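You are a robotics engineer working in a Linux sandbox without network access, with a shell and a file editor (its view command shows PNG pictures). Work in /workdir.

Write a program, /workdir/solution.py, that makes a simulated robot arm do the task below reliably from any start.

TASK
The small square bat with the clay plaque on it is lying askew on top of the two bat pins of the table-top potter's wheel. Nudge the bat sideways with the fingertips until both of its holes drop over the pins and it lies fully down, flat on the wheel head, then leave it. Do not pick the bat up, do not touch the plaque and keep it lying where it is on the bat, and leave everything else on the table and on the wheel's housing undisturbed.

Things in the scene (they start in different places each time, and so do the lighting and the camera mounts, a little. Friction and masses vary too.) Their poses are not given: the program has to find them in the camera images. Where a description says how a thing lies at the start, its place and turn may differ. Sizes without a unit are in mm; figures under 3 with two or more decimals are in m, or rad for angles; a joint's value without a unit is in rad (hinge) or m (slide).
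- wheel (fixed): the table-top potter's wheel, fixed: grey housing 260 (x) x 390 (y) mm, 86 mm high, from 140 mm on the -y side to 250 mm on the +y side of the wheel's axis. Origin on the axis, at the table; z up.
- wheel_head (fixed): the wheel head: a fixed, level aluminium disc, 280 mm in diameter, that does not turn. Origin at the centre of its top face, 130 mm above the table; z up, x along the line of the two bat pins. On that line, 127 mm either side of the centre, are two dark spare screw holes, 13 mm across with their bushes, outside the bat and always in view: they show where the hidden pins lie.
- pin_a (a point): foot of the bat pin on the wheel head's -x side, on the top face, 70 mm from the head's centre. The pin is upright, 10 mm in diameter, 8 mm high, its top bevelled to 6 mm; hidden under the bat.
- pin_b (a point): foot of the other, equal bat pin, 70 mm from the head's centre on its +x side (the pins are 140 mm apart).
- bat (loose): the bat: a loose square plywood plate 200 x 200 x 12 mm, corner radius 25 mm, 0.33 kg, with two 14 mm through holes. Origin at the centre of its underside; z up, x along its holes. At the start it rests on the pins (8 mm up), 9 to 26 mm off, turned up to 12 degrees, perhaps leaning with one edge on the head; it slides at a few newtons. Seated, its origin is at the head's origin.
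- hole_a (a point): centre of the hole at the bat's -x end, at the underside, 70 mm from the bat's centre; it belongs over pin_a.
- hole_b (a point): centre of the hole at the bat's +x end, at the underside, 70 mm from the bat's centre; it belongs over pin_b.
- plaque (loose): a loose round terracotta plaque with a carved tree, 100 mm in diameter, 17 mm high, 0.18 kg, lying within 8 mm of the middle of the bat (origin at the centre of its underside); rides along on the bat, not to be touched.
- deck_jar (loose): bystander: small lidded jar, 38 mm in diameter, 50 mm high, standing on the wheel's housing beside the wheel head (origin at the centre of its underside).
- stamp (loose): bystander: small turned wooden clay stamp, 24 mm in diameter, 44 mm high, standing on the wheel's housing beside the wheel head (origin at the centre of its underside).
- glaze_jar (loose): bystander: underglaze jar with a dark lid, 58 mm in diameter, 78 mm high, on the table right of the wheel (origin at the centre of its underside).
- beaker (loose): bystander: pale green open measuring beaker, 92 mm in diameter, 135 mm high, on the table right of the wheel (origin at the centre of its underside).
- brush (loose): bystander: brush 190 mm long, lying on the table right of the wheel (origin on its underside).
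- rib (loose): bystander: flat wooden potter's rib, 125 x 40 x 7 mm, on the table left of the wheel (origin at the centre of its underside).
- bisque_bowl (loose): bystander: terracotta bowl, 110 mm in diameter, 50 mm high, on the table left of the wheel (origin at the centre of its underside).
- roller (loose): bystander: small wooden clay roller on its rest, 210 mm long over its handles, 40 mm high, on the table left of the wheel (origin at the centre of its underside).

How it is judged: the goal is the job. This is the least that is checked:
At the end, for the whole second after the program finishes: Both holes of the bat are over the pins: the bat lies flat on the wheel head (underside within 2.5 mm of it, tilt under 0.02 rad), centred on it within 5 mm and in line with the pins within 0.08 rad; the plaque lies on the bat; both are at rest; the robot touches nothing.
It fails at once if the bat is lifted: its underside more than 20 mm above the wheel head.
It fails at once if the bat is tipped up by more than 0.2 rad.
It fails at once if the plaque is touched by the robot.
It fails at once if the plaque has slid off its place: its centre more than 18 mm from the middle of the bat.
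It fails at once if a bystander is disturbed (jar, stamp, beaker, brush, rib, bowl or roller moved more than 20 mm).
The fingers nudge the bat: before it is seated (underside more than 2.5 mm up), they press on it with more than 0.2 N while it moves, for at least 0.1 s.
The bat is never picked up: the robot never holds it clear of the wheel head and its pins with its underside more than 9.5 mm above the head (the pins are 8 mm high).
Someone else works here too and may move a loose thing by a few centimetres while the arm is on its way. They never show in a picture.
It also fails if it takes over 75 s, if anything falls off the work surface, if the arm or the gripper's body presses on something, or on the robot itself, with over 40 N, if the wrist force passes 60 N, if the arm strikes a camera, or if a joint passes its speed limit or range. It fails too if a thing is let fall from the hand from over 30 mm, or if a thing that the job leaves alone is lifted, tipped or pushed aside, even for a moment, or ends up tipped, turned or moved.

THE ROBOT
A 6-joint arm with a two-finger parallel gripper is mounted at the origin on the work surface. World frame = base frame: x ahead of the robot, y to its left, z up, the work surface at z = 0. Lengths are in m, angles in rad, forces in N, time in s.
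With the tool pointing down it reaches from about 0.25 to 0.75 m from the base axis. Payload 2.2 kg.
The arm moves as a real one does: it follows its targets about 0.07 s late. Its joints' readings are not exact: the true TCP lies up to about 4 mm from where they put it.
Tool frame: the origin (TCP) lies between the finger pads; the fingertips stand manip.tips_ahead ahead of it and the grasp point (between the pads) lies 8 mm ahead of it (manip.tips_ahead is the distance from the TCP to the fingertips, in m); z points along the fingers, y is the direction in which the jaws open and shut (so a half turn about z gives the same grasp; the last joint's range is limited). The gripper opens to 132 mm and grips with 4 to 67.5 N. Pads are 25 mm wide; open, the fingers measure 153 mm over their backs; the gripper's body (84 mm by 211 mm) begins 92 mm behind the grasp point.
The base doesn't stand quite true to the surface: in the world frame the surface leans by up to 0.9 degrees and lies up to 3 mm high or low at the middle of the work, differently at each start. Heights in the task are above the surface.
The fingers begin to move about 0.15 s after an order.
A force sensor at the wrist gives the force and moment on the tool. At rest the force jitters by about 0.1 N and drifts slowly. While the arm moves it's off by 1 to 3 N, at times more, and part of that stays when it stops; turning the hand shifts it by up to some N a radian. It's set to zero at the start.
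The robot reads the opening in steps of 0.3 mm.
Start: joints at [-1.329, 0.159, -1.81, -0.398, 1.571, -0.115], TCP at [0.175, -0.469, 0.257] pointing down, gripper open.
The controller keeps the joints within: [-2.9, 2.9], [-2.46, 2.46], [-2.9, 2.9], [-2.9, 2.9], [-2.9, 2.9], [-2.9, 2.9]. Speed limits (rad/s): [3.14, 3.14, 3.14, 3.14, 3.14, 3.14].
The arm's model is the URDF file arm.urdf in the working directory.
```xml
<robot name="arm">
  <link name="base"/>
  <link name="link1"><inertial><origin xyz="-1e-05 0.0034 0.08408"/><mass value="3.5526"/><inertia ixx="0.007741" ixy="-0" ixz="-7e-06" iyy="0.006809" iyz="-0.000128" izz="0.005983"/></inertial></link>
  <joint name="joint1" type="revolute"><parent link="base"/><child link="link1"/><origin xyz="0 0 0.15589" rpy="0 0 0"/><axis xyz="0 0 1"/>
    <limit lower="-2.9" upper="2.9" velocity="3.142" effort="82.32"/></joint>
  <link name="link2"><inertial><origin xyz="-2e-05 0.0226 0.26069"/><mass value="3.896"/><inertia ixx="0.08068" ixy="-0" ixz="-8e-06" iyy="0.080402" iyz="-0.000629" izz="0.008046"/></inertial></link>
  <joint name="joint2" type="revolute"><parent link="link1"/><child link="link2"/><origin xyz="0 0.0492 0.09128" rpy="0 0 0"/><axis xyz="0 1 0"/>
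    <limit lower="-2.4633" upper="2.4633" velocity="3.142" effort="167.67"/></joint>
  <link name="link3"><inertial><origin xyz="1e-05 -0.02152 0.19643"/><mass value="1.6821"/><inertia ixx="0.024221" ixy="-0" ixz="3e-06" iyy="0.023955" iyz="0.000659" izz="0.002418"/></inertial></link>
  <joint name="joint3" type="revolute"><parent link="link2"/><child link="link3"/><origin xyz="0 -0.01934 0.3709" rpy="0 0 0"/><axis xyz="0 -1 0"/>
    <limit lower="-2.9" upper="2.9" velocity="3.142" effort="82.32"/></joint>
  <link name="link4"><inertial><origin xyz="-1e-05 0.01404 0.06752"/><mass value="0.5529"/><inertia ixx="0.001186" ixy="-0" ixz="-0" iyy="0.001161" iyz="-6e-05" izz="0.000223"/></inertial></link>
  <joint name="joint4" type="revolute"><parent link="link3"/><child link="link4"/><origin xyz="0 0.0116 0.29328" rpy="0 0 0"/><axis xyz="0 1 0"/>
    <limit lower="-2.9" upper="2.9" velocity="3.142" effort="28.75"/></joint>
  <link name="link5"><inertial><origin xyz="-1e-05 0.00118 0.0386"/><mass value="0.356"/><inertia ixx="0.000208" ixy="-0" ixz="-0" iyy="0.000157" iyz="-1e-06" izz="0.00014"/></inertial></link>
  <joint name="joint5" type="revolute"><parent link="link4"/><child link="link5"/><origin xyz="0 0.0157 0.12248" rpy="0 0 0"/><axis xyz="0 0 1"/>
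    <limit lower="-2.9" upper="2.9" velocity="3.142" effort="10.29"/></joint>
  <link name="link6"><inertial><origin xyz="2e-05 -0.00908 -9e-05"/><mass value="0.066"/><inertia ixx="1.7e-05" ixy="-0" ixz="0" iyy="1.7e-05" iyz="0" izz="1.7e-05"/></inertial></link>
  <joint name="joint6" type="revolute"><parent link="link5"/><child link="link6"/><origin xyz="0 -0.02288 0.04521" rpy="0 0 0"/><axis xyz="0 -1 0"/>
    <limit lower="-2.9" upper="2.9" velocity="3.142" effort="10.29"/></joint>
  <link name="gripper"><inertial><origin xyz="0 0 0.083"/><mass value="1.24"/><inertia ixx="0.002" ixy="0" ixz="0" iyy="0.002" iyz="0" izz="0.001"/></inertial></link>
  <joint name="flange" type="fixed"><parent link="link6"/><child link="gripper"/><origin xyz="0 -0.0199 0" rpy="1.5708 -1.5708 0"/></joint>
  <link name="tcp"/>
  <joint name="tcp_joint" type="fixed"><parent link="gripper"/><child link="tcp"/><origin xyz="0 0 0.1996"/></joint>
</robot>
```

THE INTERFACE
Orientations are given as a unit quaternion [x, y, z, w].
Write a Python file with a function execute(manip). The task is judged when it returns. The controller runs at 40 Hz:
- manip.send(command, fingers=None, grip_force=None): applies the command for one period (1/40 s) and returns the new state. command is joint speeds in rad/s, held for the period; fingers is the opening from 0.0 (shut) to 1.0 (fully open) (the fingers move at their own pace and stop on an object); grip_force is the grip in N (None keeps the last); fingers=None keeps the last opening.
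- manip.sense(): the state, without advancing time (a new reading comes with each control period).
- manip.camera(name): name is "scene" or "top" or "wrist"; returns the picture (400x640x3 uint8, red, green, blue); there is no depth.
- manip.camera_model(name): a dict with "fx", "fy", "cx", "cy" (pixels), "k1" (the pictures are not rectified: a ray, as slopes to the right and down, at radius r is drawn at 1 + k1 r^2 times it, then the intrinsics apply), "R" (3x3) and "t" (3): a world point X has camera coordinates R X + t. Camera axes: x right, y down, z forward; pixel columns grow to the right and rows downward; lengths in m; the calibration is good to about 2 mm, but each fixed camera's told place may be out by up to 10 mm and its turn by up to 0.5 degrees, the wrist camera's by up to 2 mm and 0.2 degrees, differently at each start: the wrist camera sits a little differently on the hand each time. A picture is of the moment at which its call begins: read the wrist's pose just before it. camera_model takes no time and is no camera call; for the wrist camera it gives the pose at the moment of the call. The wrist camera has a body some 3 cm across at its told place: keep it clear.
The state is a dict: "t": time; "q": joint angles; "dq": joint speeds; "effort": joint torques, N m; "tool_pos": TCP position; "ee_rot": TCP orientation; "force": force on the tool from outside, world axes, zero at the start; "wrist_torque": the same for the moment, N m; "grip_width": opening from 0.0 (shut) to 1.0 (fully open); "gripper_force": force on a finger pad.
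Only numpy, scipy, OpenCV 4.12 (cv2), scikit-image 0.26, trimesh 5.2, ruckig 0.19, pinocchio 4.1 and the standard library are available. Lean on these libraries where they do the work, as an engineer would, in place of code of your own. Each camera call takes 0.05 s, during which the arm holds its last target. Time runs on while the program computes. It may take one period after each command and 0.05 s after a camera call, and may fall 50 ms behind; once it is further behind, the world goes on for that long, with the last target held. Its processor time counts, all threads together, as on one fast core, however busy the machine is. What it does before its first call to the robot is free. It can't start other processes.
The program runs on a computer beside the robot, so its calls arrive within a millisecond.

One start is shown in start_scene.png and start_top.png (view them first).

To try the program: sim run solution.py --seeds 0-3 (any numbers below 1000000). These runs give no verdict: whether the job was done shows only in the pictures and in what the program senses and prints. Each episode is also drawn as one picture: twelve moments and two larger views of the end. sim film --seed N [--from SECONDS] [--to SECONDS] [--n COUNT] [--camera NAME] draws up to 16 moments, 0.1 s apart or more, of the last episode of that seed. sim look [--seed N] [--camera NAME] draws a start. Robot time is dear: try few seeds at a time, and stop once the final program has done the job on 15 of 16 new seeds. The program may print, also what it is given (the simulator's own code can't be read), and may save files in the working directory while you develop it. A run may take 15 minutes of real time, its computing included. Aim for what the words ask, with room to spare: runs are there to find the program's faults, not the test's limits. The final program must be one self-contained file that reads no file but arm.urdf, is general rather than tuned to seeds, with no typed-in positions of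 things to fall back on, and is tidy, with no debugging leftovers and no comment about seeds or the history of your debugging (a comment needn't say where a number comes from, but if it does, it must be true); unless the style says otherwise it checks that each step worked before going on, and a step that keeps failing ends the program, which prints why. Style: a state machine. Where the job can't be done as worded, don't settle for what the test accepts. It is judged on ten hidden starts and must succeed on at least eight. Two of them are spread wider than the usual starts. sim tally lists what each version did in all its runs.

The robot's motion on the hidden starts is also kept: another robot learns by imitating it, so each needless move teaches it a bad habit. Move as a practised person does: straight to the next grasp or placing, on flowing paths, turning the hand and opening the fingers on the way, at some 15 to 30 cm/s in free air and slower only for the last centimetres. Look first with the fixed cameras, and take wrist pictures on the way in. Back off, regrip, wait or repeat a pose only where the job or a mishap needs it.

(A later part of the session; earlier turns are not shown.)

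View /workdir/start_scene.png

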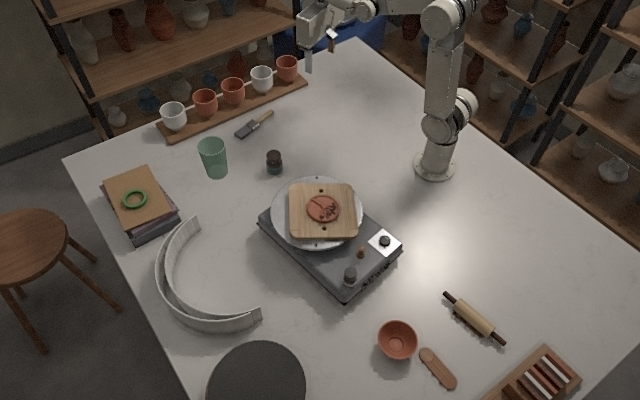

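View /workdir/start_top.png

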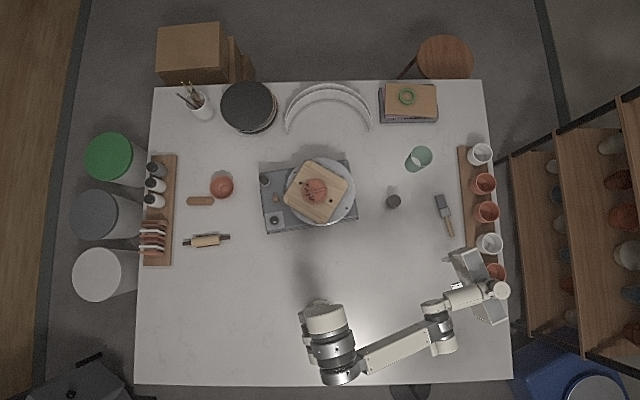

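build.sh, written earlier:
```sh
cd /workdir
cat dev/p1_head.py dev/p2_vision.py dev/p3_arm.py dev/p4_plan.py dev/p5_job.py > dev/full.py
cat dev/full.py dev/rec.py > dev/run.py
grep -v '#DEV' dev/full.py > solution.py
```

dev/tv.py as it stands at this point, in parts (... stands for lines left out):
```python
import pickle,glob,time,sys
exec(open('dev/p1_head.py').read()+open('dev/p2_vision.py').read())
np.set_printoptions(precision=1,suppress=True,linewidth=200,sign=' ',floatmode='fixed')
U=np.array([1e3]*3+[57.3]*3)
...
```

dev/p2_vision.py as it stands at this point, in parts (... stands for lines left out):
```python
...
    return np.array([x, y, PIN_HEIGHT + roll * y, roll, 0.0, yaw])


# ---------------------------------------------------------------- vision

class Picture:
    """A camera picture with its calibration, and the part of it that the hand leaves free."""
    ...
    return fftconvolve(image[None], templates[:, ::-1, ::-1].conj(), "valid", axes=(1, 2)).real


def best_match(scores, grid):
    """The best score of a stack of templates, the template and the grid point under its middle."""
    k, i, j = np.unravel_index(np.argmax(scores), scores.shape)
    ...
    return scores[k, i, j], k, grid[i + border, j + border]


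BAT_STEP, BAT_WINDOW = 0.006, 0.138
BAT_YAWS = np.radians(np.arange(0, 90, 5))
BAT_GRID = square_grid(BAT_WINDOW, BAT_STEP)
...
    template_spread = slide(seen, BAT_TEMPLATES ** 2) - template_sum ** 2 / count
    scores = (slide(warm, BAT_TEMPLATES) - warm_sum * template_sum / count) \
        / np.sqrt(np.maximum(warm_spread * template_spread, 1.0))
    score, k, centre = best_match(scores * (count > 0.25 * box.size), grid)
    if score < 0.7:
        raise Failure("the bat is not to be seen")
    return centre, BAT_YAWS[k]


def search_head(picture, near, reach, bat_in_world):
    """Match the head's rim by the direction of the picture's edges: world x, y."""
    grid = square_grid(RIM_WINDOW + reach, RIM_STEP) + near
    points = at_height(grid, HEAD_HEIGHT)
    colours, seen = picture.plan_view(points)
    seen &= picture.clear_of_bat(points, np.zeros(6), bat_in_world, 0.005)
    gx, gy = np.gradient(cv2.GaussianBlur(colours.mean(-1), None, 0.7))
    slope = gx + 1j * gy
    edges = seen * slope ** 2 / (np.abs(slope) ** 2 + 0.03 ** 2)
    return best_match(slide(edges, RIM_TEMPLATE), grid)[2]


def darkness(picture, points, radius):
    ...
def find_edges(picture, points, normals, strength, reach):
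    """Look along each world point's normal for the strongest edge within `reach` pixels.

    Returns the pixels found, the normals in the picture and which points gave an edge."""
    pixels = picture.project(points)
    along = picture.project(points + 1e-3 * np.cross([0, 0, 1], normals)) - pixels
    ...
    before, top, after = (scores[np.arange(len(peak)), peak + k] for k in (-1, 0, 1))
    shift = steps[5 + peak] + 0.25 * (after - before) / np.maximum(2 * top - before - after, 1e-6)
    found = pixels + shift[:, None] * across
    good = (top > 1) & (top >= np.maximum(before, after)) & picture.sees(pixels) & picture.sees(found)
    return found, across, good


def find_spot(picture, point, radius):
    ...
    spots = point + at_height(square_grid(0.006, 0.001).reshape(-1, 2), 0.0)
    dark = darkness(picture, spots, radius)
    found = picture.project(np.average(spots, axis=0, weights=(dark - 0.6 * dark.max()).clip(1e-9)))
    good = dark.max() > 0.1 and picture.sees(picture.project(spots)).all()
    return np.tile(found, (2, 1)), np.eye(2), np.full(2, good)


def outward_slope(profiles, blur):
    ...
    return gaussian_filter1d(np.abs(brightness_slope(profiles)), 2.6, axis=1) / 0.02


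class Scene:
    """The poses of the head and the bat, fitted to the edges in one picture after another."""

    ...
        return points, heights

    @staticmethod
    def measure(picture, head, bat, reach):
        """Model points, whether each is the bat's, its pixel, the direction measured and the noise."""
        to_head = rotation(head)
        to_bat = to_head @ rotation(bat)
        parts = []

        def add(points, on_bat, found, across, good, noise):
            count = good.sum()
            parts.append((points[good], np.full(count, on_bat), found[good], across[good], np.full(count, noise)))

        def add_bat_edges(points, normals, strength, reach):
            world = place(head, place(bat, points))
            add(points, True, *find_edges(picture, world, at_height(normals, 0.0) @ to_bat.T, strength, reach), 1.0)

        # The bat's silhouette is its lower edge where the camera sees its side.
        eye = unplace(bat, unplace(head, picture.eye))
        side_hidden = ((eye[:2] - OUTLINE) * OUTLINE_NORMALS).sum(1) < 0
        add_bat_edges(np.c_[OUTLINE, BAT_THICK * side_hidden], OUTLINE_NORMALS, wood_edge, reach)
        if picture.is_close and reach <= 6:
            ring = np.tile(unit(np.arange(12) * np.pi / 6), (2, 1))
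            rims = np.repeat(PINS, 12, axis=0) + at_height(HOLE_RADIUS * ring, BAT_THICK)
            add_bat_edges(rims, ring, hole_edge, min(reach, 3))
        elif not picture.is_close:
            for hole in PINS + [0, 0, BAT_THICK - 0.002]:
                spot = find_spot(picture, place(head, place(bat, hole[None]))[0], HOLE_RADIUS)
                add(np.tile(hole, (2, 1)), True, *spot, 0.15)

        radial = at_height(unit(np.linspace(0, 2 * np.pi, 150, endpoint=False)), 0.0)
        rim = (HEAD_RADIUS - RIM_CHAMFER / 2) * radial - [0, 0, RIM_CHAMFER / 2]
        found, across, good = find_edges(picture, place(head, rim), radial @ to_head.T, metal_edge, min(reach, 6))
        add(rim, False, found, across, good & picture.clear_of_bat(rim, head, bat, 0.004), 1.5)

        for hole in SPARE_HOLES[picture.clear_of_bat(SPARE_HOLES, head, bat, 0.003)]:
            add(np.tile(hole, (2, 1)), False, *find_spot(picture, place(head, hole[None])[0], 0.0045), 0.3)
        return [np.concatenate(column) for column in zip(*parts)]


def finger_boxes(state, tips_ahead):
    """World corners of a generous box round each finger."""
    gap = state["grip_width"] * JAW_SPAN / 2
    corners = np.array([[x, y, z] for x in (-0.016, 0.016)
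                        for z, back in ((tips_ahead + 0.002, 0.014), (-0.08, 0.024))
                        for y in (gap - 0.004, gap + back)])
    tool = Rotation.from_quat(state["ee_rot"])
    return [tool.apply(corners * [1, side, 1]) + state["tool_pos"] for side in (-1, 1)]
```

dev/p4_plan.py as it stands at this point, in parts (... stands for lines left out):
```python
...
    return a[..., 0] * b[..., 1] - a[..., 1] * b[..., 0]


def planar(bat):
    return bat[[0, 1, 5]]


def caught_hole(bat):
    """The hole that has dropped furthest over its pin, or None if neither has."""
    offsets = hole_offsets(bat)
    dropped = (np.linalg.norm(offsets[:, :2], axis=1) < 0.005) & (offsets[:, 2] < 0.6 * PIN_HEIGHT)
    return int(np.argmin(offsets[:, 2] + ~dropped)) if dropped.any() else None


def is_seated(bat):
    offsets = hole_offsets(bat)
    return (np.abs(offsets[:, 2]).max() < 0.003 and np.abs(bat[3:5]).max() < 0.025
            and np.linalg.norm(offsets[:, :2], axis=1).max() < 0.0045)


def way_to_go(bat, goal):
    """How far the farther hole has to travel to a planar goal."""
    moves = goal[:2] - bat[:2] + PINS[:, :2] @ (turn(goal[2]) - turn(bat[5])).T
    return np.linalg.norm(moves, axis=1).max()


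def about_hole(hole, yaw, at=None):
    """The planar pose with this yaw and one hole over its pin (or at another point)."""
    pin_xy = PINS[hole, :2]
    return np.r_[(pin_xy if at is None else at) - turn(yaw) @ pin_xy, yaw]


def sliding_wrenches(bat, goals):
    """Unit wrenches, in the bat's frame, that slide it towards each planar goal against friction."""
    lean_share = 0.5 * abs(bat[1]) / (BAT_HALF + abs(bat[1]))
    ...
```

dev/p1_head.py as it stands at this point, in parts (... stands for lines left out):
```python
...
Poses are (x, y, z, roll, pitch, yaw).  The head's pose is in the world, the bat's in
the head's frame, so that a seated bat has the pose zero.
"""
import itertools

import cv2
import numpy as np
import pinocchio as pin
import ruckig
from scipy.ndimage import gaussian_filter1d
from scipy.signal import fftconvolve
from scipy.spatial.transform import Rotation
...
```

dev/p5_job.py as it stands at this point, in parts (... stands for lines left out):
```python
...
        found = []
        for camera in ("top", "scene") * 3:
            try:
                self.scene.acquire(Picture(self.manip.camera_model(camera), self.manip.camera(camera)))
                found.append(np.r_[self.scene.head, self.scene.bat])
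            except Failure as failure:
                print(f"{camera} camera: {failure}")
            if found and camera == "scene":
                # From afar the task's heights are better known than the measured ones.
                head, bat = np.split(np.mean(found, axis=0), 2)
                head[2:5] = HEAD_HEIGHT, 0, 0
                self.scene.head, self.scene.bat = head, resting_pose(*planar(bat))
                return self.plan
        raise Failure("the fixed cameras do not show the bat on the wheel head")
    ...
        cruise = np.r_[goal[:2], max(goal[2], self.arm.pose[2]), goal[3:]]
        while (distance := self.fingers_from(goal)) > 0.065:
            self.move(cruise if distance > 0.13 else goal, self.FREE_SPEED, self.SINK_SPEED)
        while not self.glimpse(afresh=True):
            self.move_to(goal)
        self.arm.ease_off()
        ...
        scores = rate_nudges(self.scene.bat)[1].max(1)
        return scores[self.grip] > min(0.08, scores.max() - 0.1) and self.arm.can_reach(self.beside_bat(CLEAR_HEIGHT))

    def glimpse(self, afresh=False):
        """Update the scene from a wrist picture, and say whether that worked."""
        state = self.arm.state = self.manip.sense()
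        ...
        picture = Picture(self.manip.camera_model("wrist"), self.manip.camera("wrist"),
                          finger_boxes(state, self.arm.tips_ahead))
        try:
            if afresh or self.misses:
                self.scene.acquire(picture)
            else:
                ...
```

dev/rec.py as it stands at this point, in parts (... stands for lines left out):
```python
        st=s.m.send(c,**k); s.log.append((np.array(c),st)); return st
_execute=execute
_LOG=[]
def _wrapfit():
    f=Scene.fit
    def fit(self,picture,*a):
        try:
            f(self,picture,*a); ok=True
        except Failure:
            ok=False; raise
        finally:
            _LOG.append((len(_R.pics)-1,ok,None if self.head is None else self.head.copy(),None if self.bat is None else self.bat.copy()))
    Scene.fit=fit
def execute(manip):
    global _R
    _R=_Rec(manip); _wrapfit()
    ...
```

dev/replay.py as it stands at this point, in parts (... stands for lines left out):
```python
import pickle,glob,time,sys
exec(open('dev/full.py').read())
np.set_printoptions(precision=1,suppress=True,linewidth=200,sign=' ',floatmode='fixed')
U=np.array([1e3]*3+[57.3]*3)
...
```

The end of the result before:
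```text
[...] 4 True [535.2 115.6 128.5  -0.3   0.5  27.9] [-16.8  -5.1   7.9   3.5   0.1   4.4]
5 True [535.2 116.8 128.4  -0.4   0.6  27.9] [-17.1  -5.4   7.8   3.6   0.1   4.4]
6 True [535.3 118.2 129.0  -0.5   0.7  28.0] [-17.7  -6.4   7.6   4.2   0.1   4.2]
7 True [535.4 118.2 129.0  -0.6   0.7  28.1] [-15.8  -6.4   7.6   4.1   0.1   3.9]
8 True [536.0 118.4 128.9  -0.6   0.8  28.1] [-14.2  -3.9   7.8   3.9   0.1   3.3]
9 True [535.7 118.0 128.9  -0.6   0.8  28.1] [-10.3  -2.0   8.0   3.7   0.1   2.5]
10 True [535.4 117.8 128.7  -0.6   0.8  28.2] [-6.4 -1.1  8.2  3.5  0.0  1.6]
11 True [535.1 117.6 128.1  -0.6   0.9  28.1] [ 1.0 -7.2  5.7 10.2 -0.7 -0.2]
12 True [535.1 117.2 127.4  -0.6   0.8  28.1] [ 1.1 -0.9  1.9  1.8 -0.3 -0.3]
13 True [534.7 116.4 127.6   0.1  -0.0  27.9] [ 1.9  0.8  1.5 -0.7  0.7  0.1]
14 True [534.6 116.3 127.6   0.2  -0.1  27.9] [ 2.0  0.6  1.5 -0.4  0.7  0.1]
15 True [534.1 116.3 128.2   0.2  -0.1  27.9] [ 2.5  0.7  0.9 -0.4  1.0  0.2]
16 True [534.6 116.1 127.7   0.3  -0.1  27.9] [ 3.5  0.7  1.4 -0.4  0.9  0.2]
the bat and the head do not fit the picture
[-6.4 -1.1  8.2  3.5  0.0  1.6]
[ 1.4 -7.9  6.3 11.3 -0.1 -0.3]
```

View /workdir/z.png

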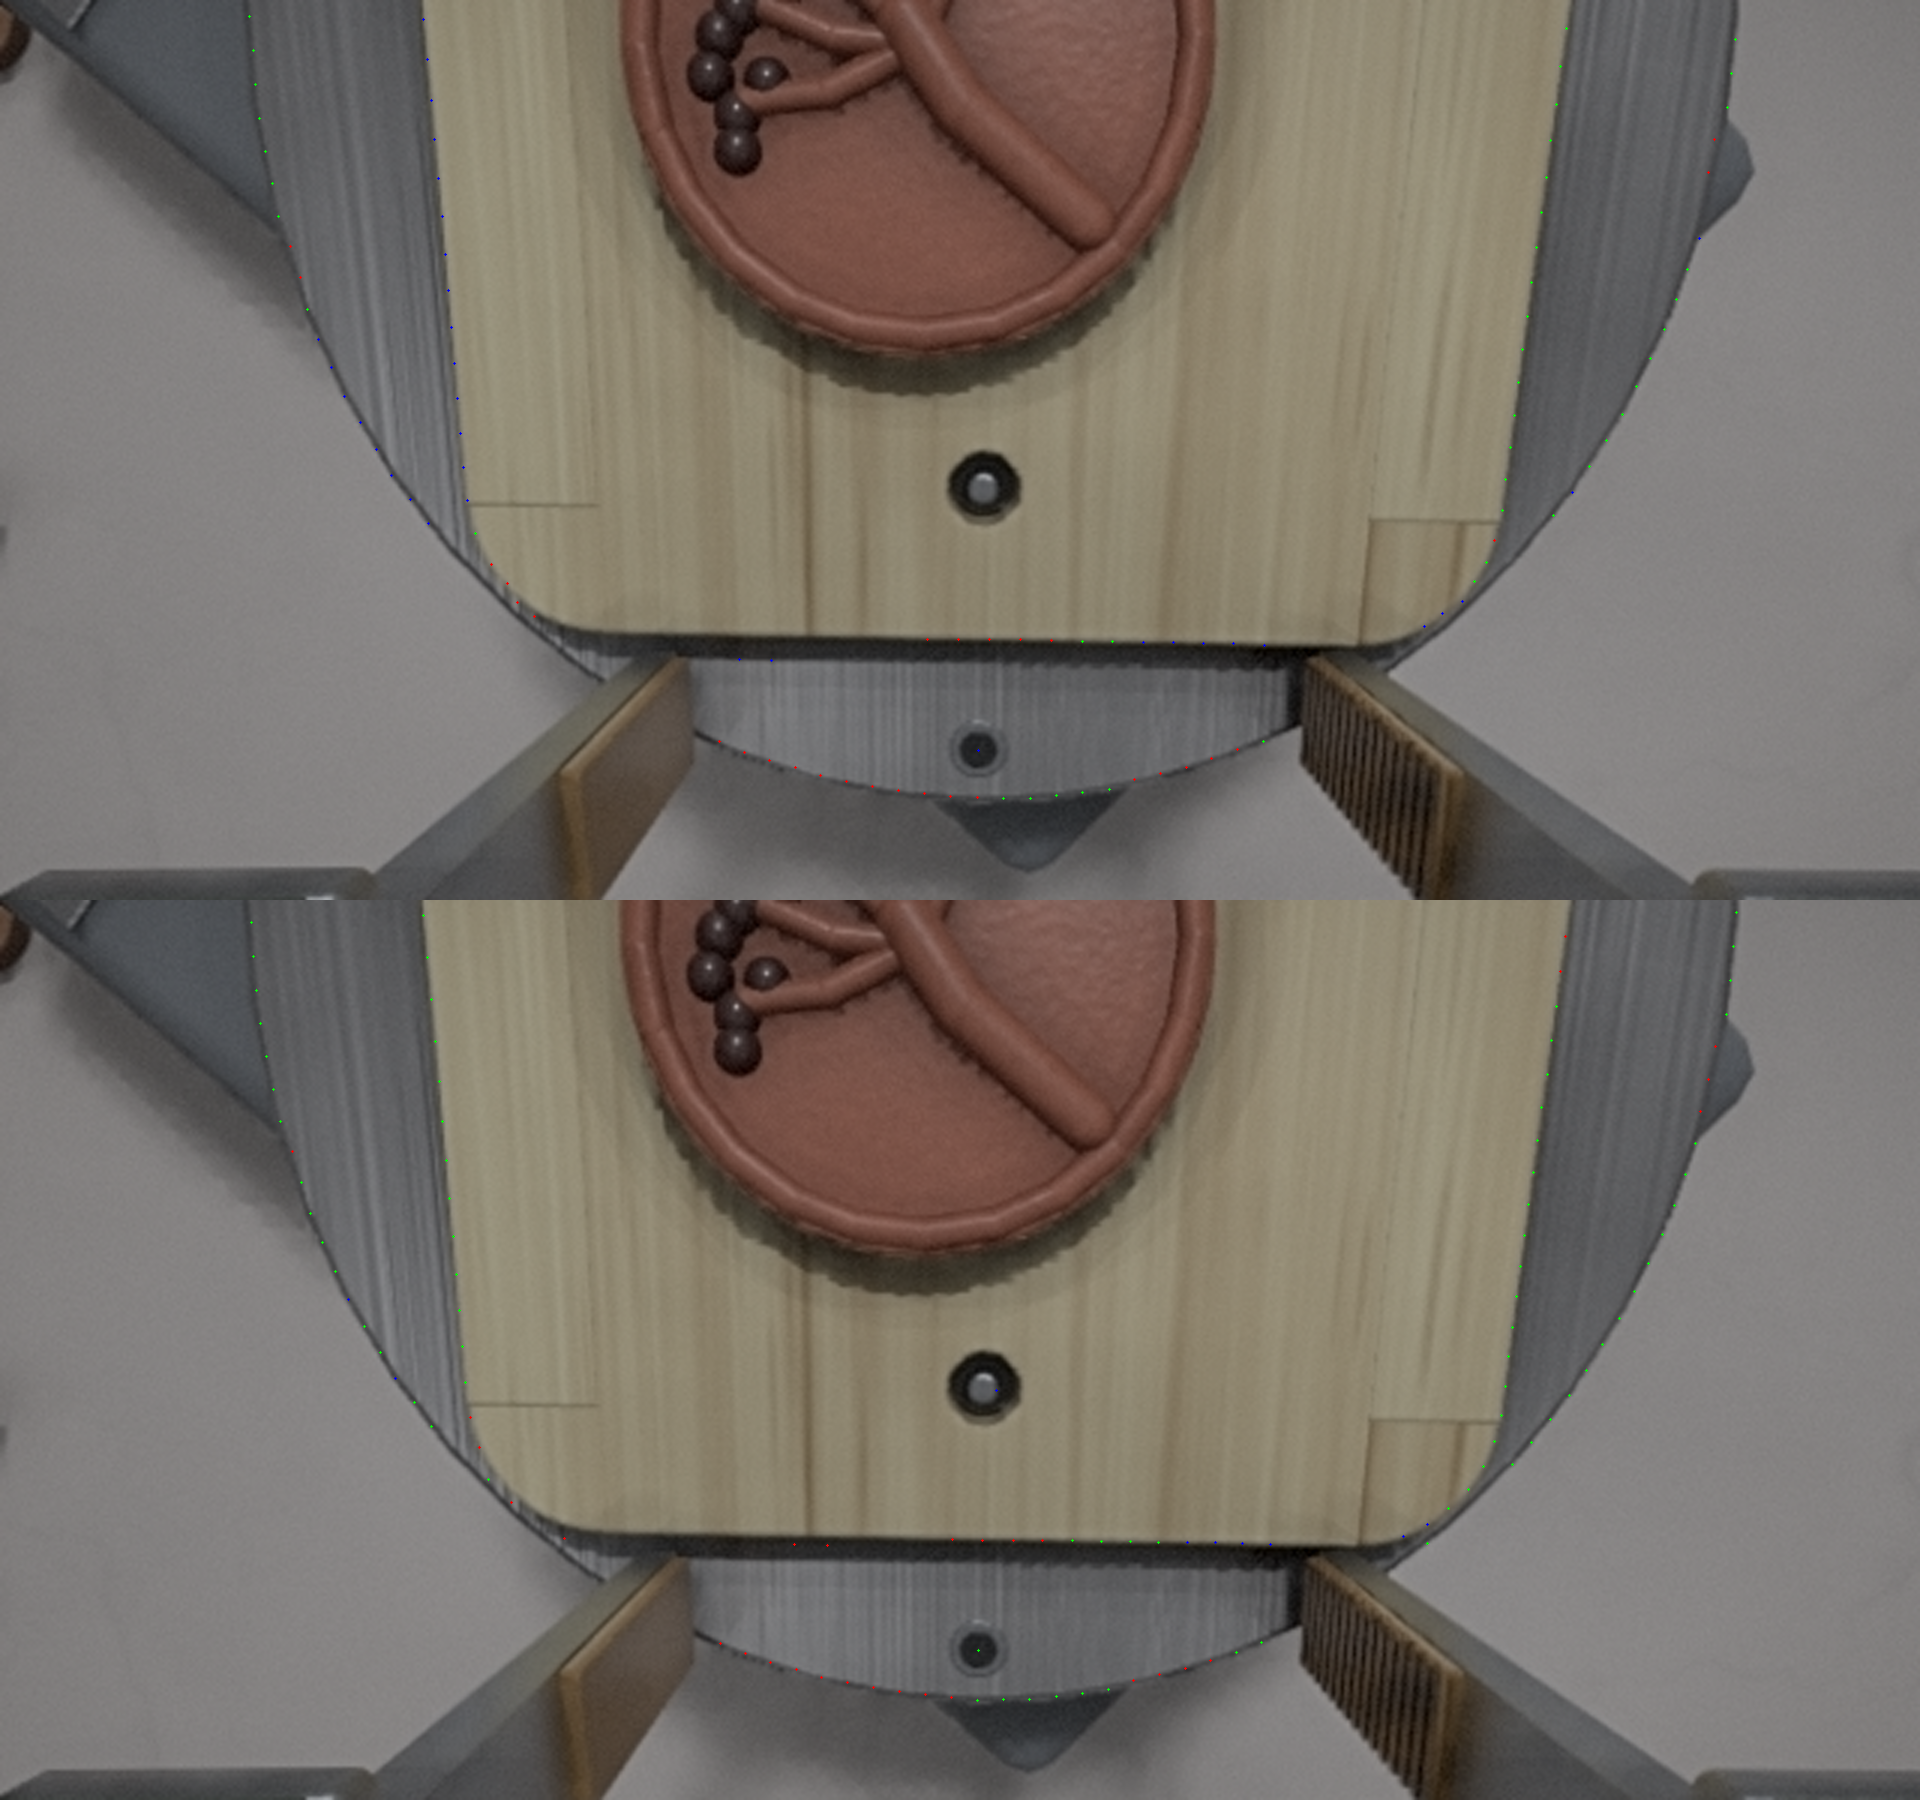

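```bash
cd /workdir; python3 - <<'E'
s=open('dev/p2_vision.py').read()

s=s.replace('''# ---------------------------------------------------------------- vision
''','''def planar(bat):
    return bat[[0, 1, 5]]


def about_hole(hole, yaw, at=None):
    """The planar pose with this yaw and one hole over its pin (or at another point)."""
    pin_xy = PINS[hole, :2]
    return np.r_[(pin_xy if at is None else at) - turn(yaw) @ pin_xy, yaw]


def caught_pose(hole, yaw):
    """The pose of a bat with one end down over its pin and the other still on top of its own."""
    slope = PIN_HEIGHT / (BAT_HALF + PINS[1, 0])
    return np.r_[about_hole(hole, yaw)[:2], slope * BAT_HALF, 0.0, slope * np.sign(PINS[hole, 0]), yaw]


# ---------------------------------------------------------------- vision
''')
a=s.index("def best_match");b=s.index("BAT_STEP, BAT_WINDOW")
s=s[:a]+'''def under_middle(grid, scores, i, j):
    """The grid point under the middle of a template, for one entry of its scores."""
    border = (len(grid) - scores.shape[-1]) // 2
    return grid[i + border, j + border]


'''+s[b:]
s=s.replace('''    score, k, centre = best_match(scores * (count > 0.25 * box.size), grid)
    if score < 0.7:
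        raise Failure("the bat is not to be seen")
    return centre, BAT_YAWS[k]
''','''    scores *= count > 0.25 * box.size
    if scores.max() < 0.7:
        raise Failure("the bat is not to be seen")
    k, i, j = np.unravel_index(np.argmax(scores), scores.shape)
    return under_middle(grid, scores, i, j), BAT_YAWS[k]
''')
s=s.replace('''def search_head(picture, near, reach, bat_in_world):
    """Match the head's rim by the direction of the picture's edges: world x, y."""''','''def search_head(picture, near, reach, bat_xy, bat_yaw):
    """Match the head's rim by the direction of the picture's edges: the likeliest world x, y."""''')
s=s.replace("points, np.zeros(6), bat_in_world, 0.005)","points, np.zeros(6), np.r_[bat_xy, HEAD_HEIGHT + PIN_HEIGHT, 0, 0, bat_yaw], 0.004)")
s=s.replace('''    return best_match(slide(edges, RIM_TEMPLATE), grid)[2]
''','''    weight = np.abs(RIM_TEMPLATE)
    scores = (slide(edges, RIM_TEMPLATE) / (slide(np.float32(seen), weight) + 0.1 * weight.sum()))[0]
    peaks = np.argwhere(scores == maximum_filter(scores, 3))
    peaks = peaks[np.argsort(-scores[tuple(peaks.T)])[:3]]
    return under_middle(grid, scores, *peaks.T)
''')
s=s.replace("Returns the pixels found, the normals in the picture and which points gave an edge.","Returns the pixels found, the normals in the picture, which points gave an edge and which are in view.")
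s=s.replace('''    good = (top > 1) & (top >= np.maximum(before, after)) & picture.sees(pixels) & picture.sees(found)
    return found, across, good
''','''    return found, across, (top > 1) & (top >= np.maximum(before, after)) & picture.sees(found), picture.sees(pixels)
''')
s=s.replace('''    good = dark.max() > 0.1 and picture.sees(picture.project(spots)).all()
    return np.tile(found, (2, 1)), np.eye(2), np.full(2, good)
''','''    in_view = picture.sees(picture.project(spots)).all()
    return np.tile(found, (2, 1)), np.eye(2), np.full(2, dark.max() > 0.1), np.full(2, in_view)
''')
a=s.index("class Scene");b=s.index("def finger_boxes")
s=s[:a]+'''def measure(picture, head, bat, reach):
    """The model's points that are in view, and what the picture shows near each.

    Returns the points, which are the bat's, the pixels found, the directions measured
    along, and each measurement's weight (zero where nothing was found)."""
    to_head = rotation(head)
    to_bat = to_head @ rotation(bat)
    parts = []

    def add(points, on_bat, finding, noise, clear=True):
        found, across, good, in_view = finding
        keep = in_view & clear
        parts.append((points[keep], np.full(keep.sum(), on_bat), found[keep], across[keep], good[keep] / noise))

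    def add_bat_edges(points, normals, strength, reach):
        world = place(head, place(bat, points))
        add(points, True, find_edges(picture, world, at_height(normals, 0.0) @ to_bat.T, strength, reach), 1.0)

    # The bat's silhouette is its lower edge where the camera sees its side.
    eye = unplace(bat, unplace(head, picture.eye))
    side_hidden = ((eye[:2] - OUTLINE) * OUTLINE_NORMALS).sum(1) < 0
    add_bat_edges(np.c_[OUTLINE, BAT_THICK * side_hidden], OUTLINE_NORMALS, wood_edge, reach)
    if not picture.is_close:
        for hole in PINS + [0, 0, BAT_THICK - 0.002]:
            spot = find_spot(picture, place(head, place(bat, hole[None]))[0], HOLE_RADIUS)
            add(np.tile(hole, (2, 1)), True, spot, 0.15)
    elif reach <= 6:
        ring = np.tile(unit(np.arange(12) * np.pi / 6), (2, 1))
        add_bat_edges(np.repeat(PINS, 12, axis=0) + at_height(HOLE_RADIUS * ring, BAT_THICK), ring, hole_edge, 3)

    radial = at_height(unit(np.linspace(0, 2 * np.pi, 150, endpoint=False)), 0.0)
    rim = (HEAD_RADIUS - RIM_CHAMFER / 2) * radial - [0, 0, RIM_CHAMFER / 2]
    edges = find_edges(picture, place(head, rim), radial @ to_head.T, metal_edge, min(reach, 6))
    add(rim, False, edges, 1.5, picture.clear_of_bat(rim, head, bat, 0.003))
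    for hole in SPARE_HOLES[picture.clear_of_bat(SPARE_HOLES, head, bat, 0.004)]:
        add(np.tile(hole, (2, 1)), False, find_spot(picture, place(head, hole[None])[0], 0.0045), 0.3)
    return [np.concatenate(column) for column in zip(*parts)]


def supports(bat):
    """Points of the bat's underside that must be resting on something, and their heights."""
    on_pin = np.linalg.norm(hole_offsets(bat)[:, :2], axis=1) > HOLE_RADIUS
    points = unplace(bat, PINS[on_pin] + [0, 0, PIN_HEIGHT]) * [1, 1, 0]
    heights = np.full(len(points), PIN_HEIGHT)
    if on_pin.all() and abs(bat[1]) > 0.006:
        return np.vstack([points, lowest_point(bat)]), np.r_[heights, 0.0]
    return points, heights


BAT_SPREAD = np.array([0.02, 0.02, 0.01, 0.06, 0.04, 0.2])
Fit = collections.namedtuple("Fit", "quality head bat head_covariance")


def fit_poses(picture, head, bat, head_covariance):
    """Robust Gauss-Newton fit of both poses, looking for the edges in ever narrower bands.

    The quality is the share of the bat's or of the head's edges, whichever is less, that
    the picture confirms."""
    prior = np.r_[head, bat]
    prior_weight = block_diag(np.linalg.inv(head_covariance), np.diag(BAT_SPREAD ** -2.0))
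    probes = np.vstack([np.zeros(12), 1e-5 * np.eye(12)])
    state = prior.copy()
    for reach in (16, 6, 3) if picture.is_close else (3, 2):
        points, on_bat, found, across, trust = measure(picture, state[:6], state[6:], reach)
        feet, heights = supports(state[6:])
        for _ in range(3):
            states = state + probes
            in_head = np.where(on_bat[:, None], place(states[:, 6:], points), points)
            misses = ((picture.project(place(states[:, :6], in_head)) - found) * across).sum(-1)
            gaps = place(states[:, 6:], feet)[..., 2] - heights
            errors = np.hstack([misses * trust, gaps / 0.0004])
            jacobian = (errors[1:] - errors[0]) / 1e-5
            weighted = jacobian / (1 + (np.r_[misses[0] / 0.2, gaps[0] / 0.0004] / reach) ** 2)
            information = weighted @ jacobian.T + prior_weight
            state -= np.linalg.solve(information, weighted @ errors[0] + prior_weight @ (state - prior))
    confirmed = (np.abs(misses[0]) < 1.0) & (trust > 0)
    quality = min(confirmed[part].sum() / max(part.sum(), 25) for part in (on_bat, ~on_bat))
    if place(state[6:], lowest_point(state[6:])[None])[0, 2] < -0.004:  # sunk into the head
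        quality = 0.0
    DBG.append((quality, found, on_bat, np.where(trust > 0, misses[0], 99), gaps[0], [confirmed[part].mean() for part in (on_bat, ~on_bat)], state))  #DEV
    return Fit(quality, state[:6], state[6:], np.linalg.inv(information)[:6, :6])


DBG = []  #DEV
class Scene:
    """The poses of the head and the bat, kept up to date by one picture after another."""

    WORK_CENTRE, WORK_REACH = np.array([0.53, 0.0]), 0.3  # the square ahead of the arm that is searched
    NEW_CAMERA = np.diag([0.01, 0.01, 0.005, 0.008, 0.008, 0.012]) ** 2
    GOOD_FIT, POOR_FIT = 0.75, 0.5

    def __init__(self):
        self.head = self.bat = self.head_covariance = None

    def locate(self, picture):
        """Update from a camera not used before, whose calibration errs in its own way."""
        self.adopt(picture, self.first_guesses(picture) if self.head is None else self.shifted_guesses(picture),
                   self.NEW_CAMERA)

    def track(self, picture, travel, swing):
        """Update from the wrist camera, after the hand has gone `travel` m and turned `swing` rad."""
        drift = np.repeat([0.0003 + 0.015 * travel + 0.002 * swing, 0.0003 + 0.003 * swing], 3)
        self.adopt(picture, self.later_guesses(picture), self.head_covariance + np.diag(drift ** 2))

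    def adopt(self, picture, guesses, head_covariance):
        """Fit one guess after another until one is good, and keep the best."""
        fits = []
        for head, bat in guesses:
            fits.append(fit_poses(picture, head, bat, head_covariance))
            if fits[-1].quality > self.GOOD_FIT:
                break
        best = max(fits, key=lambda fit: fit.quality)
        if best.quality < self.POOR_FIT:
            raise Failure("the bat and the head do not fit the picture")
        _, self.head, self.bat, self.head_covariance = best

    def first_guesses(self, picture):
        bat_xy, bat_yaw = search_bat(picture, self.WORK_CENTRE, self.WORK_REACH)
        for head_xy in search_head(picture, bat_xy, 0.054, bat_xy, bat_yaw):
            axis, head_yaw = search_pin_line(picture, head_xy, bat_xy, bat_yaw)
            head = np.r_[head_xy, HEAD_HEIGHT, 0, 0, head_yaw]
            yield head, self.resting_on(head, bat_xy, axis)

    def shifted_guesses(self, picture):
        """The bat lies on the head as before; or else it has been moved."""
        bat_xy, bat_yaw = search_bat(picture, self.head[:2], 0.084)
        level = [HEAD_HEIGHT, 0, 0, self.head[5]]
        head_xy = bat_xy - turn(self.head[5]) @ self.bat[:2]
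        if np.linalg.norm(head_xy - self.head[:2]) < 0.035:
            yield np.r_[head_xy, level], resting_pose(*planar(self.bat))
        for head_xy in search_head(picture, self.head[:2], 0.03, bat_xy, bat_yaw):
            head = np.r_[head_xy, level]
            yield head, self.resting_on(head, bat_xy, bat_yaw)

    def later_guesses(self, picture):
        """The bat is near where it was; or has dropped over one pin or both; or has been moved."""
        yield self.head, self.bat
        near_pin = np.linalg.norm(hole_offsets(self.bat)[:, :2], axis=1) < 0.012
        if near_pin.all():
            yield self.head, np.zeros(6)
        for hole in np.flatnonzero(near_pin):
            yield self.head, caught_pose(hole, self.bat[5])
        yield self.head, self.resting_on(self.head, *search_bat(picture, self.head[:2], 0.066))

    @staticmethod
    def resting_on(head, bat_xy, bat_yaw):
        return resting_pose(*(bat_xy - head[:2]) @ turn(head[5]), wrap(bat_yaw - head[5], np.pi / 2))


'''+s[b:]
open('dev/p2_vision.py','w').write(s)

s=open('dev/p4_plan.py').read()
a=s.index("def planar");b=s.index("def caught_hole");s=s[:a]+s[b:]
a=s.index("def about_hole");b=s.index("def sliding_wrenches");s=s[:a]+s[b:]
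open('dev/p4_plan.py','w').write(s)
s=open('dev/p1_head.py').read()
s=s.replace("import itertools","import collections\nimport itertools").replace("from scipy.ndimage import gaussian_filter1d","from scipy.linalg import block_diag\nfrom scipy.ndimage import gaussian_filter1d, maximum_filter")
open('dev/p1_head.py','w').write(s)
s=open('dev/p5_job.py').read()
s=s.replace("self.scene.acquire(","self.scene.locate(").replace("glimpse(afresh=True)","glimpse()").replace("self, afresh=False","self").replace("if afresh or self.misses:","if self.pictured_from is None or self.misses > 1:")
s=s.replace('''                # From afar the task's heights are better known than the measured ones.
                head, bat = np.split(np.mean(found, axis=0), 2)
                head[2:5] = HEAD_HEIGHT, 0, 0
''','''                head, bat = np.split(np.mean(found, axis=0), 2)
                head[2:5] = HEAD_HEIGHT, 0, 0  # better known from the task than measured from afar
''')
open('dev/p5_job.py','w').write(s)
s=open('dev/rec.py').read()
a=s.index("def _wrapfit");b=s.index("def execute")
s=s[:a]+'''def _wrapfit():
    f=Scene.adopt
    def adopt(self,*a):
        DBG.clear()
        try: f(self,*a)
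        finally:
            q=[round(x[0],2) for x in DBG]
            if len(q)!=1 or q[0]<.75: print('      pic',len(_R.pics)-1,'quality',*q)
    Scene.adopt=adopt
'''+s[b:]
open('dev/rec.py','w').write(s)
E
cat > dev/replay.py <<'E'
import pickle,glob,time,sys
exec(open('dev/full.py').read())
np.set_printoptions(precision=1,suppress=True,linewidth=200,sign=' ',floatmode='fixed')
U=np.array([1e3]*3+[57.3]*3)
def draw(p,dbg,Z=3):
    im=cv2.resize(p.image.astype(np.uint8)[:300,:,::-1],None,fx=Z,fy=Z,interpolation=cv2.INTER_CUBIC).copy()
    _,f,ob,m,g,_,_=dbg
    for u,e in zip(f,m): cv2.circle(im,tuple(((u+.5)*Z-.5).round().astype(int)),2,(0,255,0) if abs(e)<1 else (0,255,255) if e>90 else (0,0,255) if e>0 else (255,0,0),-1)
    return im
def load(f):
    d=pickle.load(open(f,'rb'))
    if 'pics' not in d: d['pics']=[(n,*d[n],d['w'][0][2]) for n in('top','scene')]+[('wrist',*w) for w in d['w']]
    return d
def replay(f,show=(),verbose=True):
    d=load(f);sc=Scene();last=None;out=[];res=[]
    for k,(n,m,im,s) in enumerate(d['pics']):
        t=time.process_time();DBG.clear()
        p=Picture(m,im,finger_boxes(s,0.019) if n=='wrist' else None)
        try:
            if last is None: sc.locate(p)
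            else: sc.track(p,np.linalg.norm(s['tool_pos']-last['tool_pos']),(Rotation.from_quat(s['ee_rot'])*Rotation.from_quat(last['ee_rot']).inv()).magnitude())
            if n=='wrist': last=s
        except Failure as e: print(f,k,e)
        t=time.process_time()-t
        if not DBG: continue
        best=max(DBG,key=lambda x:x[0])
        res.append((k,n,sc.head,sc.bat,[x[0] for x in DBG],best[5],t))
        if verbose: print('%2d'%k,n[:3],'%.2f'%s['t'],'tipz %.1f'%((s['tool_pos'][2]-.019-sc.head[2])*1e3),sc.head*U,sc.bat*U,'q',*['%.2f'%x[0] for x in DBG],'(%.2f %.2f)'%tuple(best[5]),'%dms'%(1e3*t))
        if k in show: out.append(draw(p,best))
    if out: cv2.imwrite('z.png',np.vstack(out))
    return res
if __name__=='__main__':
    replay(glob.glob('data/*%s*'%sys.argv[1])[0],[int(a) for a in sys.argv[2:]])
E
cat > dev/all.py <<'E'
import sys;sys.path.insert(0,'dev')
from replay import *
Q=[]
for f in sorted(glob.glob(sys.argv[1] if len(sys.argv)>1 else 'data/*.pkl')):
    r=replay(f,verbose=False)
    print(f[-22:],'top',planar(r[0][3]*U),'w',planar(r[2][3]*U),planar(r[3][3]*U),'end',r[-1][3]*U,'minq %.2f'%min(max(x[4]) for x in r))
    for x in r:
        Q.append(x[5])
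        if len(x[4])>1: print('      ',x[0],x[1],np.round(x[4],2).tolist(),x[3]*U,'%dms'%(x[6]*1e3))
print(np.percentile(Q,[0,1,5,25,50],axis=0).round(2).tolist())
E
sh dev/build.sh; export OMP_NUM_THREADS=1; python3 dev/replay.py 8886; python3 dev/all.py
```

```text
 0 top 0.00 tipz 107.3 [544.3 127.9 130.3   0.0  -0.1  27.6] [-16.7  -6.9   7.5   4.1   0.0   4.4] q 0.93 (0.95 0.93) 266ms
 1 sce 0.17 tipz 110.4 [ 533.8  118.3  127.2    0.0    0.1   27.8] [-18.8  -8.7   7.4   4.1   0.1   4.3] q 0.83 (1.00 0.83) 38ms
 2 wri 2.52 tipz 106.6 [535.5 116.9 128.9  -0.2   0.2  27.8] [-17.3  -5.6   7.6   4.2   0.1   4.4] q 0.82 (1.00 0.82) 45ms
 3 wri 3.33 tipz 97.5 [535.9 115.9 128.4  -0.4   0.5  27.8] [-17.5  -5.3   7.8   3.7   0.1   4.4] q 0.90 (0.95 0.90) 26ms
 4 wri 4.12 tipz 62.1 [535.9 116.2 128.4  -0.6   0.7  27.9] [-17.6  -5.4   7.8   3.8   0.1   4.4] q 0.95 (0.99 0.95) 25ms
 5 wri 4.62 tipz 58.0 [535.8 117.4 128.4  -0.7   0.8  27.9] [-17.9  -5.8   7.7   3.9   0.1   4.4] q 0.83 (0.99 0.83) 25ms
 6 wri 5.50 tipz 7.2 [535.5 118.4 128.9  -0.7   0.8  27.9] [-18.0  -6.5   7.6   4.2   0.0   4.3] q 0.71 0.71 (0.92 0.71) 64ms
 7 wri 5.70 tipz 8.0 [535.5 118.5 129.0  -0.7   0.8  27.9] [-16.0  -6.6   7.6   4.1   0.0   4.2] q 0.76 (0.93 0.76) 25ms
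 8 wri 5.90 tipz 8.4 [536.1 118.5 128.9  -0.7   0.9  28.1] [-14.3  -4.0   7.8   3.9   0.0   3.3] q 0.76 (0.90 0.76) 29ms
 9 wri 6.10 tipz 8.9 [535.8 118.0 128.8  -0.7   0.9  28.1] [-10.3  -2.0   7.9   3.6   0.0   2.5] q 0.74 0.75 (0.92 0.75) 71ms
10 wri 6.30 tipz 8.7 [535.4 117.8 128.6  -0.7   0.9  28.2] [-6.3 -1.1  8.3  3.5 -0.1  1.6] q 0.63 0.63 0.63 0.63 0.63 (0.93 0.63) 161ms
11 wri 6.50 tipz 8.6 [535.0 117.7 128.4  -0.7   0.9  28.2] [ 1.0 -0.1  0.7 -0.1 -0.3 -0.2] q 0.00 0.71 0.70 0.71 0.71 (0.96 0.71) 155ms
12 wri 7.55 tipz 62.7 [535.2 117.2 127.5  -0.6   0.9  28.1] [ 1.0  0.0  1.6 -0.0 -0.4 -0.2] q 0.86 (1.00 0.86) 28ms
13 wri 7.60 tipz 62.8 [535.1 117.1 127.4  -0.6   0.9  28.1] [ 1.1  0.1  1.7 -0.1 -0.4 -0.1] q 0.82 (1.00 0.82) 28ms
14 wri 7.88 tipz 60.3 [535.1 117.1 127.4  -0.6   0.9  28.1] [ 1.1  0.2  1.7 -0.1 -0.5 -0.1] q 0.81 (1.00 0.81) 29ms
15 wri 9.00 tipz 5.2 [534.8 117.2 128.0  -0.6   0.9  28.1] [ 1.4  0.1  1.1 -0.1 -0.2 -0.0] q 0.70 0.70 0.70 0.70 0.70 (0.99 0.70) 163ms
16 wri 10.03 tipz 60.5 [535.1 117.0 127.5  -0.6   0.9  28.1] [ 2.5  0.2  1.7 -0.1 -0.4 -0.0] q 0.79 (1.00 0.79) 30ms
ta/c_1799217349896.pkl top [-15.5  14.1   0.7] w [-14.9  14.1   0.5] [-15.2  13.9   0.4] end [-15.3  14.5   7.0  -4.0   0.0   0.4] minq 0.83
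ta/c_1799217350730.pkl top [-17.4  -1.9  -0.7] w [-16.9  -1.4  -0.6] [-16.8  -1.5  -0.6] end [-16.8  -1.3   7.9   4.4   0.0  -0.5] minq 0.74
       1 scene [0.74, 0.73, 0.45, 0.48] [-20.4  -1.7   7.9   4.9   0.1  -0.6] 92ms
ta/c_1799217350731.pkl top [-14.2  16.8   0.3] w [-14.2  17.2   1.0] [-14.3  17.1   0.9] end [-14.2  17.1   6.9  -4.0  -0.0   0.8] minq 0.78
ta/c_1799217352972.pkl top [-11.2  -4.8  -8.2] w [-11.4  -6.3  -8.2] [-11.0  -6.4  -8.3] end [-10.9  -6.2   7.8   4.0   0.1  -8.3] minq 0.80
ta/c_1799217361231.pkl top [-10.1 -18.1  -5.9] w [ -9.2 -17.6  -5.9] [ -9.4 -18.0  -6.2] end [ -9.2 -18.2   6.9   3.7   0.0  -6.4] minq 0.84
ta/c_1799217364542.pkl top [-15.1  14.5   8.3] w [-15.0  13.6   8.0] [-15.4  13.6   8.2] end [-15.6  13.5   7.1  -3.7   0.0   8.2] minq 0.61
       1 scene [0.61, 0.61, 0.61, 0.57] [-15.9  16.6   7.0  -3.7  -0.1   8.9] 101ms
r_1799217875_30165.pkl top [-14.1  16.8   0.4] w [-14.5  16.8   0.9] [-14.6  16.9   0.9] end [-28.8  11.3   7.4  -4.2   0.0  -2.0] minq 0.77
r_1799217876_30165.pkl top [-15.4  14.1   0.7] w [-15.8  13.9   0.5] [-15.3  13.4   0.5] end [-9.9 -2.1  8.2 -4.5  0.0 -2.0] minq 0.82
r_1799217877_30165.pkl top [-11.2  -4.8  -8.2] w [-10.9  -6.3  -8.3] [-10.8  -6.1  -8.2] end [  4.6   1.0   8.2   4.0   0.0 -11.0] minq 0.81
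r_1799218245_30165.pkl top [-15.4  14.1   0.7] w [-15.5  14.2   0.7] [-15.5  14.4   0.7] end [ 1.7 -1.3  0.1 -0.1 -0.4  0.0] minq 0.75
       8 wrist [0.75, 0.75] [-10.3   6.8   7.6  -4.2  -0.0  -3.1] 69ms
r_1799218254_30165.pkl top [-11.2  -4.8  -8.2] w [-11.0  -6.3  -8.4] [-11.2  -6.2  -8.4] end [ 0.7  1.3 -0.5  0.2  0.1 -0.2] minq 0.81
r_1799218255_30165.pkl top [ 14.1  16.5 -10.8] w [ 13.5  15.9 -11.1] [ 13.5  15.7 -11.1] end [-0.1 -1.1  0.1  0.1 -0.6 -0.5] minq 0.65
       4 wrist [0.66, 0.66] [ 13.4  15.6   7.0  -3.5  -0.1 -11.0] 64ms
       5 wrist [0.66, 0.66] [ 13.4  15.6   7.0  -3.5  -0.1 -11.0] 58ms
       6 wrist [0.65, 0.65] [ 11.5  14.8   7.1  -3.5  -0.1 -10.7] 57ms
       7 wrist [0.69, 0.71, 0.69] [10.2 11.8  6.9 -3.8  0.3 -9.1] 86ms
       8 wrist [0.74, 0.78] [ 8.7  8.7  7.1 -4.0  0.3 -7.5] 51ms
       11 wrist [0.68, 0.68, 0.68, 0.68, 0.68] [ 0.7  2.8  4.9  0.1  2.5 -3.5] 131ms
r_1799218286_30165.pkl top [-14.1  16.8   0.4] w [-14.4  17.6   1.2] [-14.4  17.7   1.3] end [-1.2 -0.9  0.2  0.3  0.2  0.9] minq 0.60
       7 wrist [0.71, 0.71] [-7.2 13.3  7.1 -4.0 -0.1  2.7] 63ms
       8 wrist [0.65, 0.65] [-4.8 10.3  7.2 -4.0 -0.0  2.1] 71ms
       9 wrist [0.6, 0.6, 0.6] [-3.0  7.1  7.3 -4.1 -0.2  1.4] 92ms
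       10 wrist [0.61, 0.59, 0.61, 0.61, 0.61] [-0.9  3.2  5.9 -2.7 -1.1  1.1] 142ms
       11 wrist [0.72, 0.72, 0.72, 0.72, 0.72] [ 1.0 -0.8 -0.1 -0.1  0.0  0.2] 143ms
       15 wrist [0.73, 0.73, 0.73, 0.73, 0.73] [ 1.1 -0.8 -0.0 -0.1  0.1  0.2] 143ms
       16 wrist [0.72, 0.72, 0.72, 0.72, 0.72] [ 1.1 -0.8 -0.1 -0.1  0.0  0.2] 156ms
       17 wrist [0.75, 0.75, 0.75, 0.75, 0.75] [ 1.1 -0.8 -0.0 -0.2  0.1  0.2] 182ms
       21 wrist [0.74, 0.74, 0.74, 0.74, 0.73] [ 1.2 -0.7  0.3 -0.2  0.1  0.1] 147ms
       23 wrist [0.75, 0.75, 0.75, 0.76] [ 1.3 -0.7  0.5 -0.3  0.1  0.1] 100ms
       24 wrist [0.7, 0.7, 0.7, 0.7, 0.7] [ 1.3 -0.6  0.2 -0.3  0.2  0.1] 139ms
       25 wrist [0.7, 0.7, 0.7, 0.7, 0.7] [ 1.3 -0.6  0.1 -0.2  0.2  0.1] 139ms
       29 wrist [0.71, 0.71, 0.71, 0.71, 0.71] [ 1.4 -0.6  0.3 -0.3  0.3  0.1] 139ms
       30 wrist [0.72, 0.72, 0.72, 0.72, 0.72] [ 1.4 -0.6  0.3 -0.4  0.3  0.1] 141ms
       31 wrist [0.7, 0.7, 0.72, 0.7, 0.72] [ 1.3 -0.6  0.2 -0.3  0.3  0.1] 139ms
       32 wrist [0.73, 0.73, 0.73, 0.73, 0.73] [ 1.5 -0.6  0.4 -0.4  0.4  0.1] 137ms
       33 wrist [0.68, 0.68, 0.68, 0.68, 0.68] [ 1.5 -0.6  0.4 -0.4  0.4  0.1] 141ms
       34 wrist [0.65, 0.65, 0.65, 0.65, 0.65] [ 1.4 -0.6  0.3 -0.4  0.3  0.1] 142ms
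       35 wrist [0.74, 0.76] [ 1.3 -0.4  0.5 -0.3  0.3  0.0] 51ms
r_1799218587_30165.pkl top [-15.4  14.1   0.7] w [-15.1  14.3   0.6] [-15.5  14.3   0.7] end [ 1.1  0.2 -0.1 -0.1 -0.4  0.6] minq 0.70
       10 wrist [0.7, 0.7, 0.7, 0.7, 0.7] [ 1.4  0.3 -0.0 -0.1 -0.0  0.7] 139ms
       11 wrist [0.74, 0.74, 0.74, 0.74, 0.74] [ 1.1  0.2 -0.1 -0.1 -0.4  0.6] 143ms
r_1799218588_30165.pkl top [-17.3  -2.0   0.4] w [-16.8  -1.7  -0.7] [-16.6  -1.6  -0.8] end [ 0.2 -0.5 -0.3 -0.0  0.3 -0.6] minq 0.75
       1 scene [0.74, 0.75, 0.49, 0.42] [-20.5  -2.8   7.8   5.2   0.1   0.0] 98ms
r_1799218589_30165.pkl top [-10.1 -17.8  -6.1] w [ -9.5 -18.4  -6.2] [ -9.2 -18.2  -6.3] end [ 0.6  1.5  1.0  0.6  0.6 -0.4] minq 0.68
       6 wrist [0.68, 0.66, 0.68] [ -5.0 -14.4   7.1   3.8   0.1  -5.6] 74ms
       7 wrist [0.68, 0.66, 0.68] [ -2.8 -10.2   7.4   4.1   0.1  -4.7] 80ms
       8 wrist [0.75, 0.75, 0.75] [ 0.2 -6.1  5.0 -0.2 -2.4 -5.9] 80ms
       9 wrist [0.74, 0.74, 0.72] [ 1.3 -3.2  5.1 -0.1 -2.4 -4.5] 80ms
       10 wrist [0.72, 0.72, 0.72, 0.69, 0.69] [ 1.4 -1.1  4.9 -0.0 -2.3 -2.8] 125ms
       11 wrist [0.69, 0.69, 0.69, 0.69, 0.67] [ 0.8  2.0  0.3  0.2  0.3 -0.3] 126ms
r_1799218593_30165.pkl top [-14.9  14.5   8.2] w [-14.8  13.9   8.3] [-15.0  13.9   8.0] end [ 0.4 -1.0 -0.4  0.3  0.3  0.5] minq 0.61
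       1 scene [0.61, 0.61, 0.61, 0.57] [-15.7  16.6   7.0  -3.7  -0.1   8.7] 92ms
r_1799218879_30165.pkl top [  9.3  11.4   4.4] w [  8.5  10.7   4.7] [  9.3  10.8   4.8] end [-0.0 -0.6  0.9  0.3 -0.1  0.3] minq 0.78
r_1799218886_30165.pkl top [-16.7  -6.9   4.4] w [-17.3  -5.6   4.4] [-17.5  -5.3   4.4] end [ 2.5  0.2  1.7 -0.1 -0.4 -0.0] minq 0.63
       6 wrist [0.71, 0.71] [-18.0  -6.5   7.6   4.2   0.0   4.3] 51ms
       9 wrist [0.74, 0.75] [-10.3  -2.0   7.9   3.6   0.0   2.5] 61ms
       10 wrist [0.63, 0.63, 0.63, 0.63, 0.63] [-6.3 -1.1  8.3  3.5 -0.1  1.6] 138ms
       11 wrist [0.0, 0.71, 0.7, 0.71, 0.71] [ 1.0 -0.1  0.7 -0.1 -0.3 -0.2] 125ms
       15 wrist [0.7, 0.7, 0.7, 0.7, 0.7] [ 1.4  0.1  1.1 -0.1 -0.2 -0.0] 140ms
r_1799218887_30165.pkl top [ 13.8 -13.0   6.7] w [ 13.7 -11.0   7.1] [ 13.6 -12.1   6.8] end [ 0.0  1.2 -0.4  0.4  0.3  0.3] minq 0.79
[[0.61, 0.6], [0.75, 0.64], [0.85, 0.7], [0.93, 0.8], [0.95, 0.89]]
```

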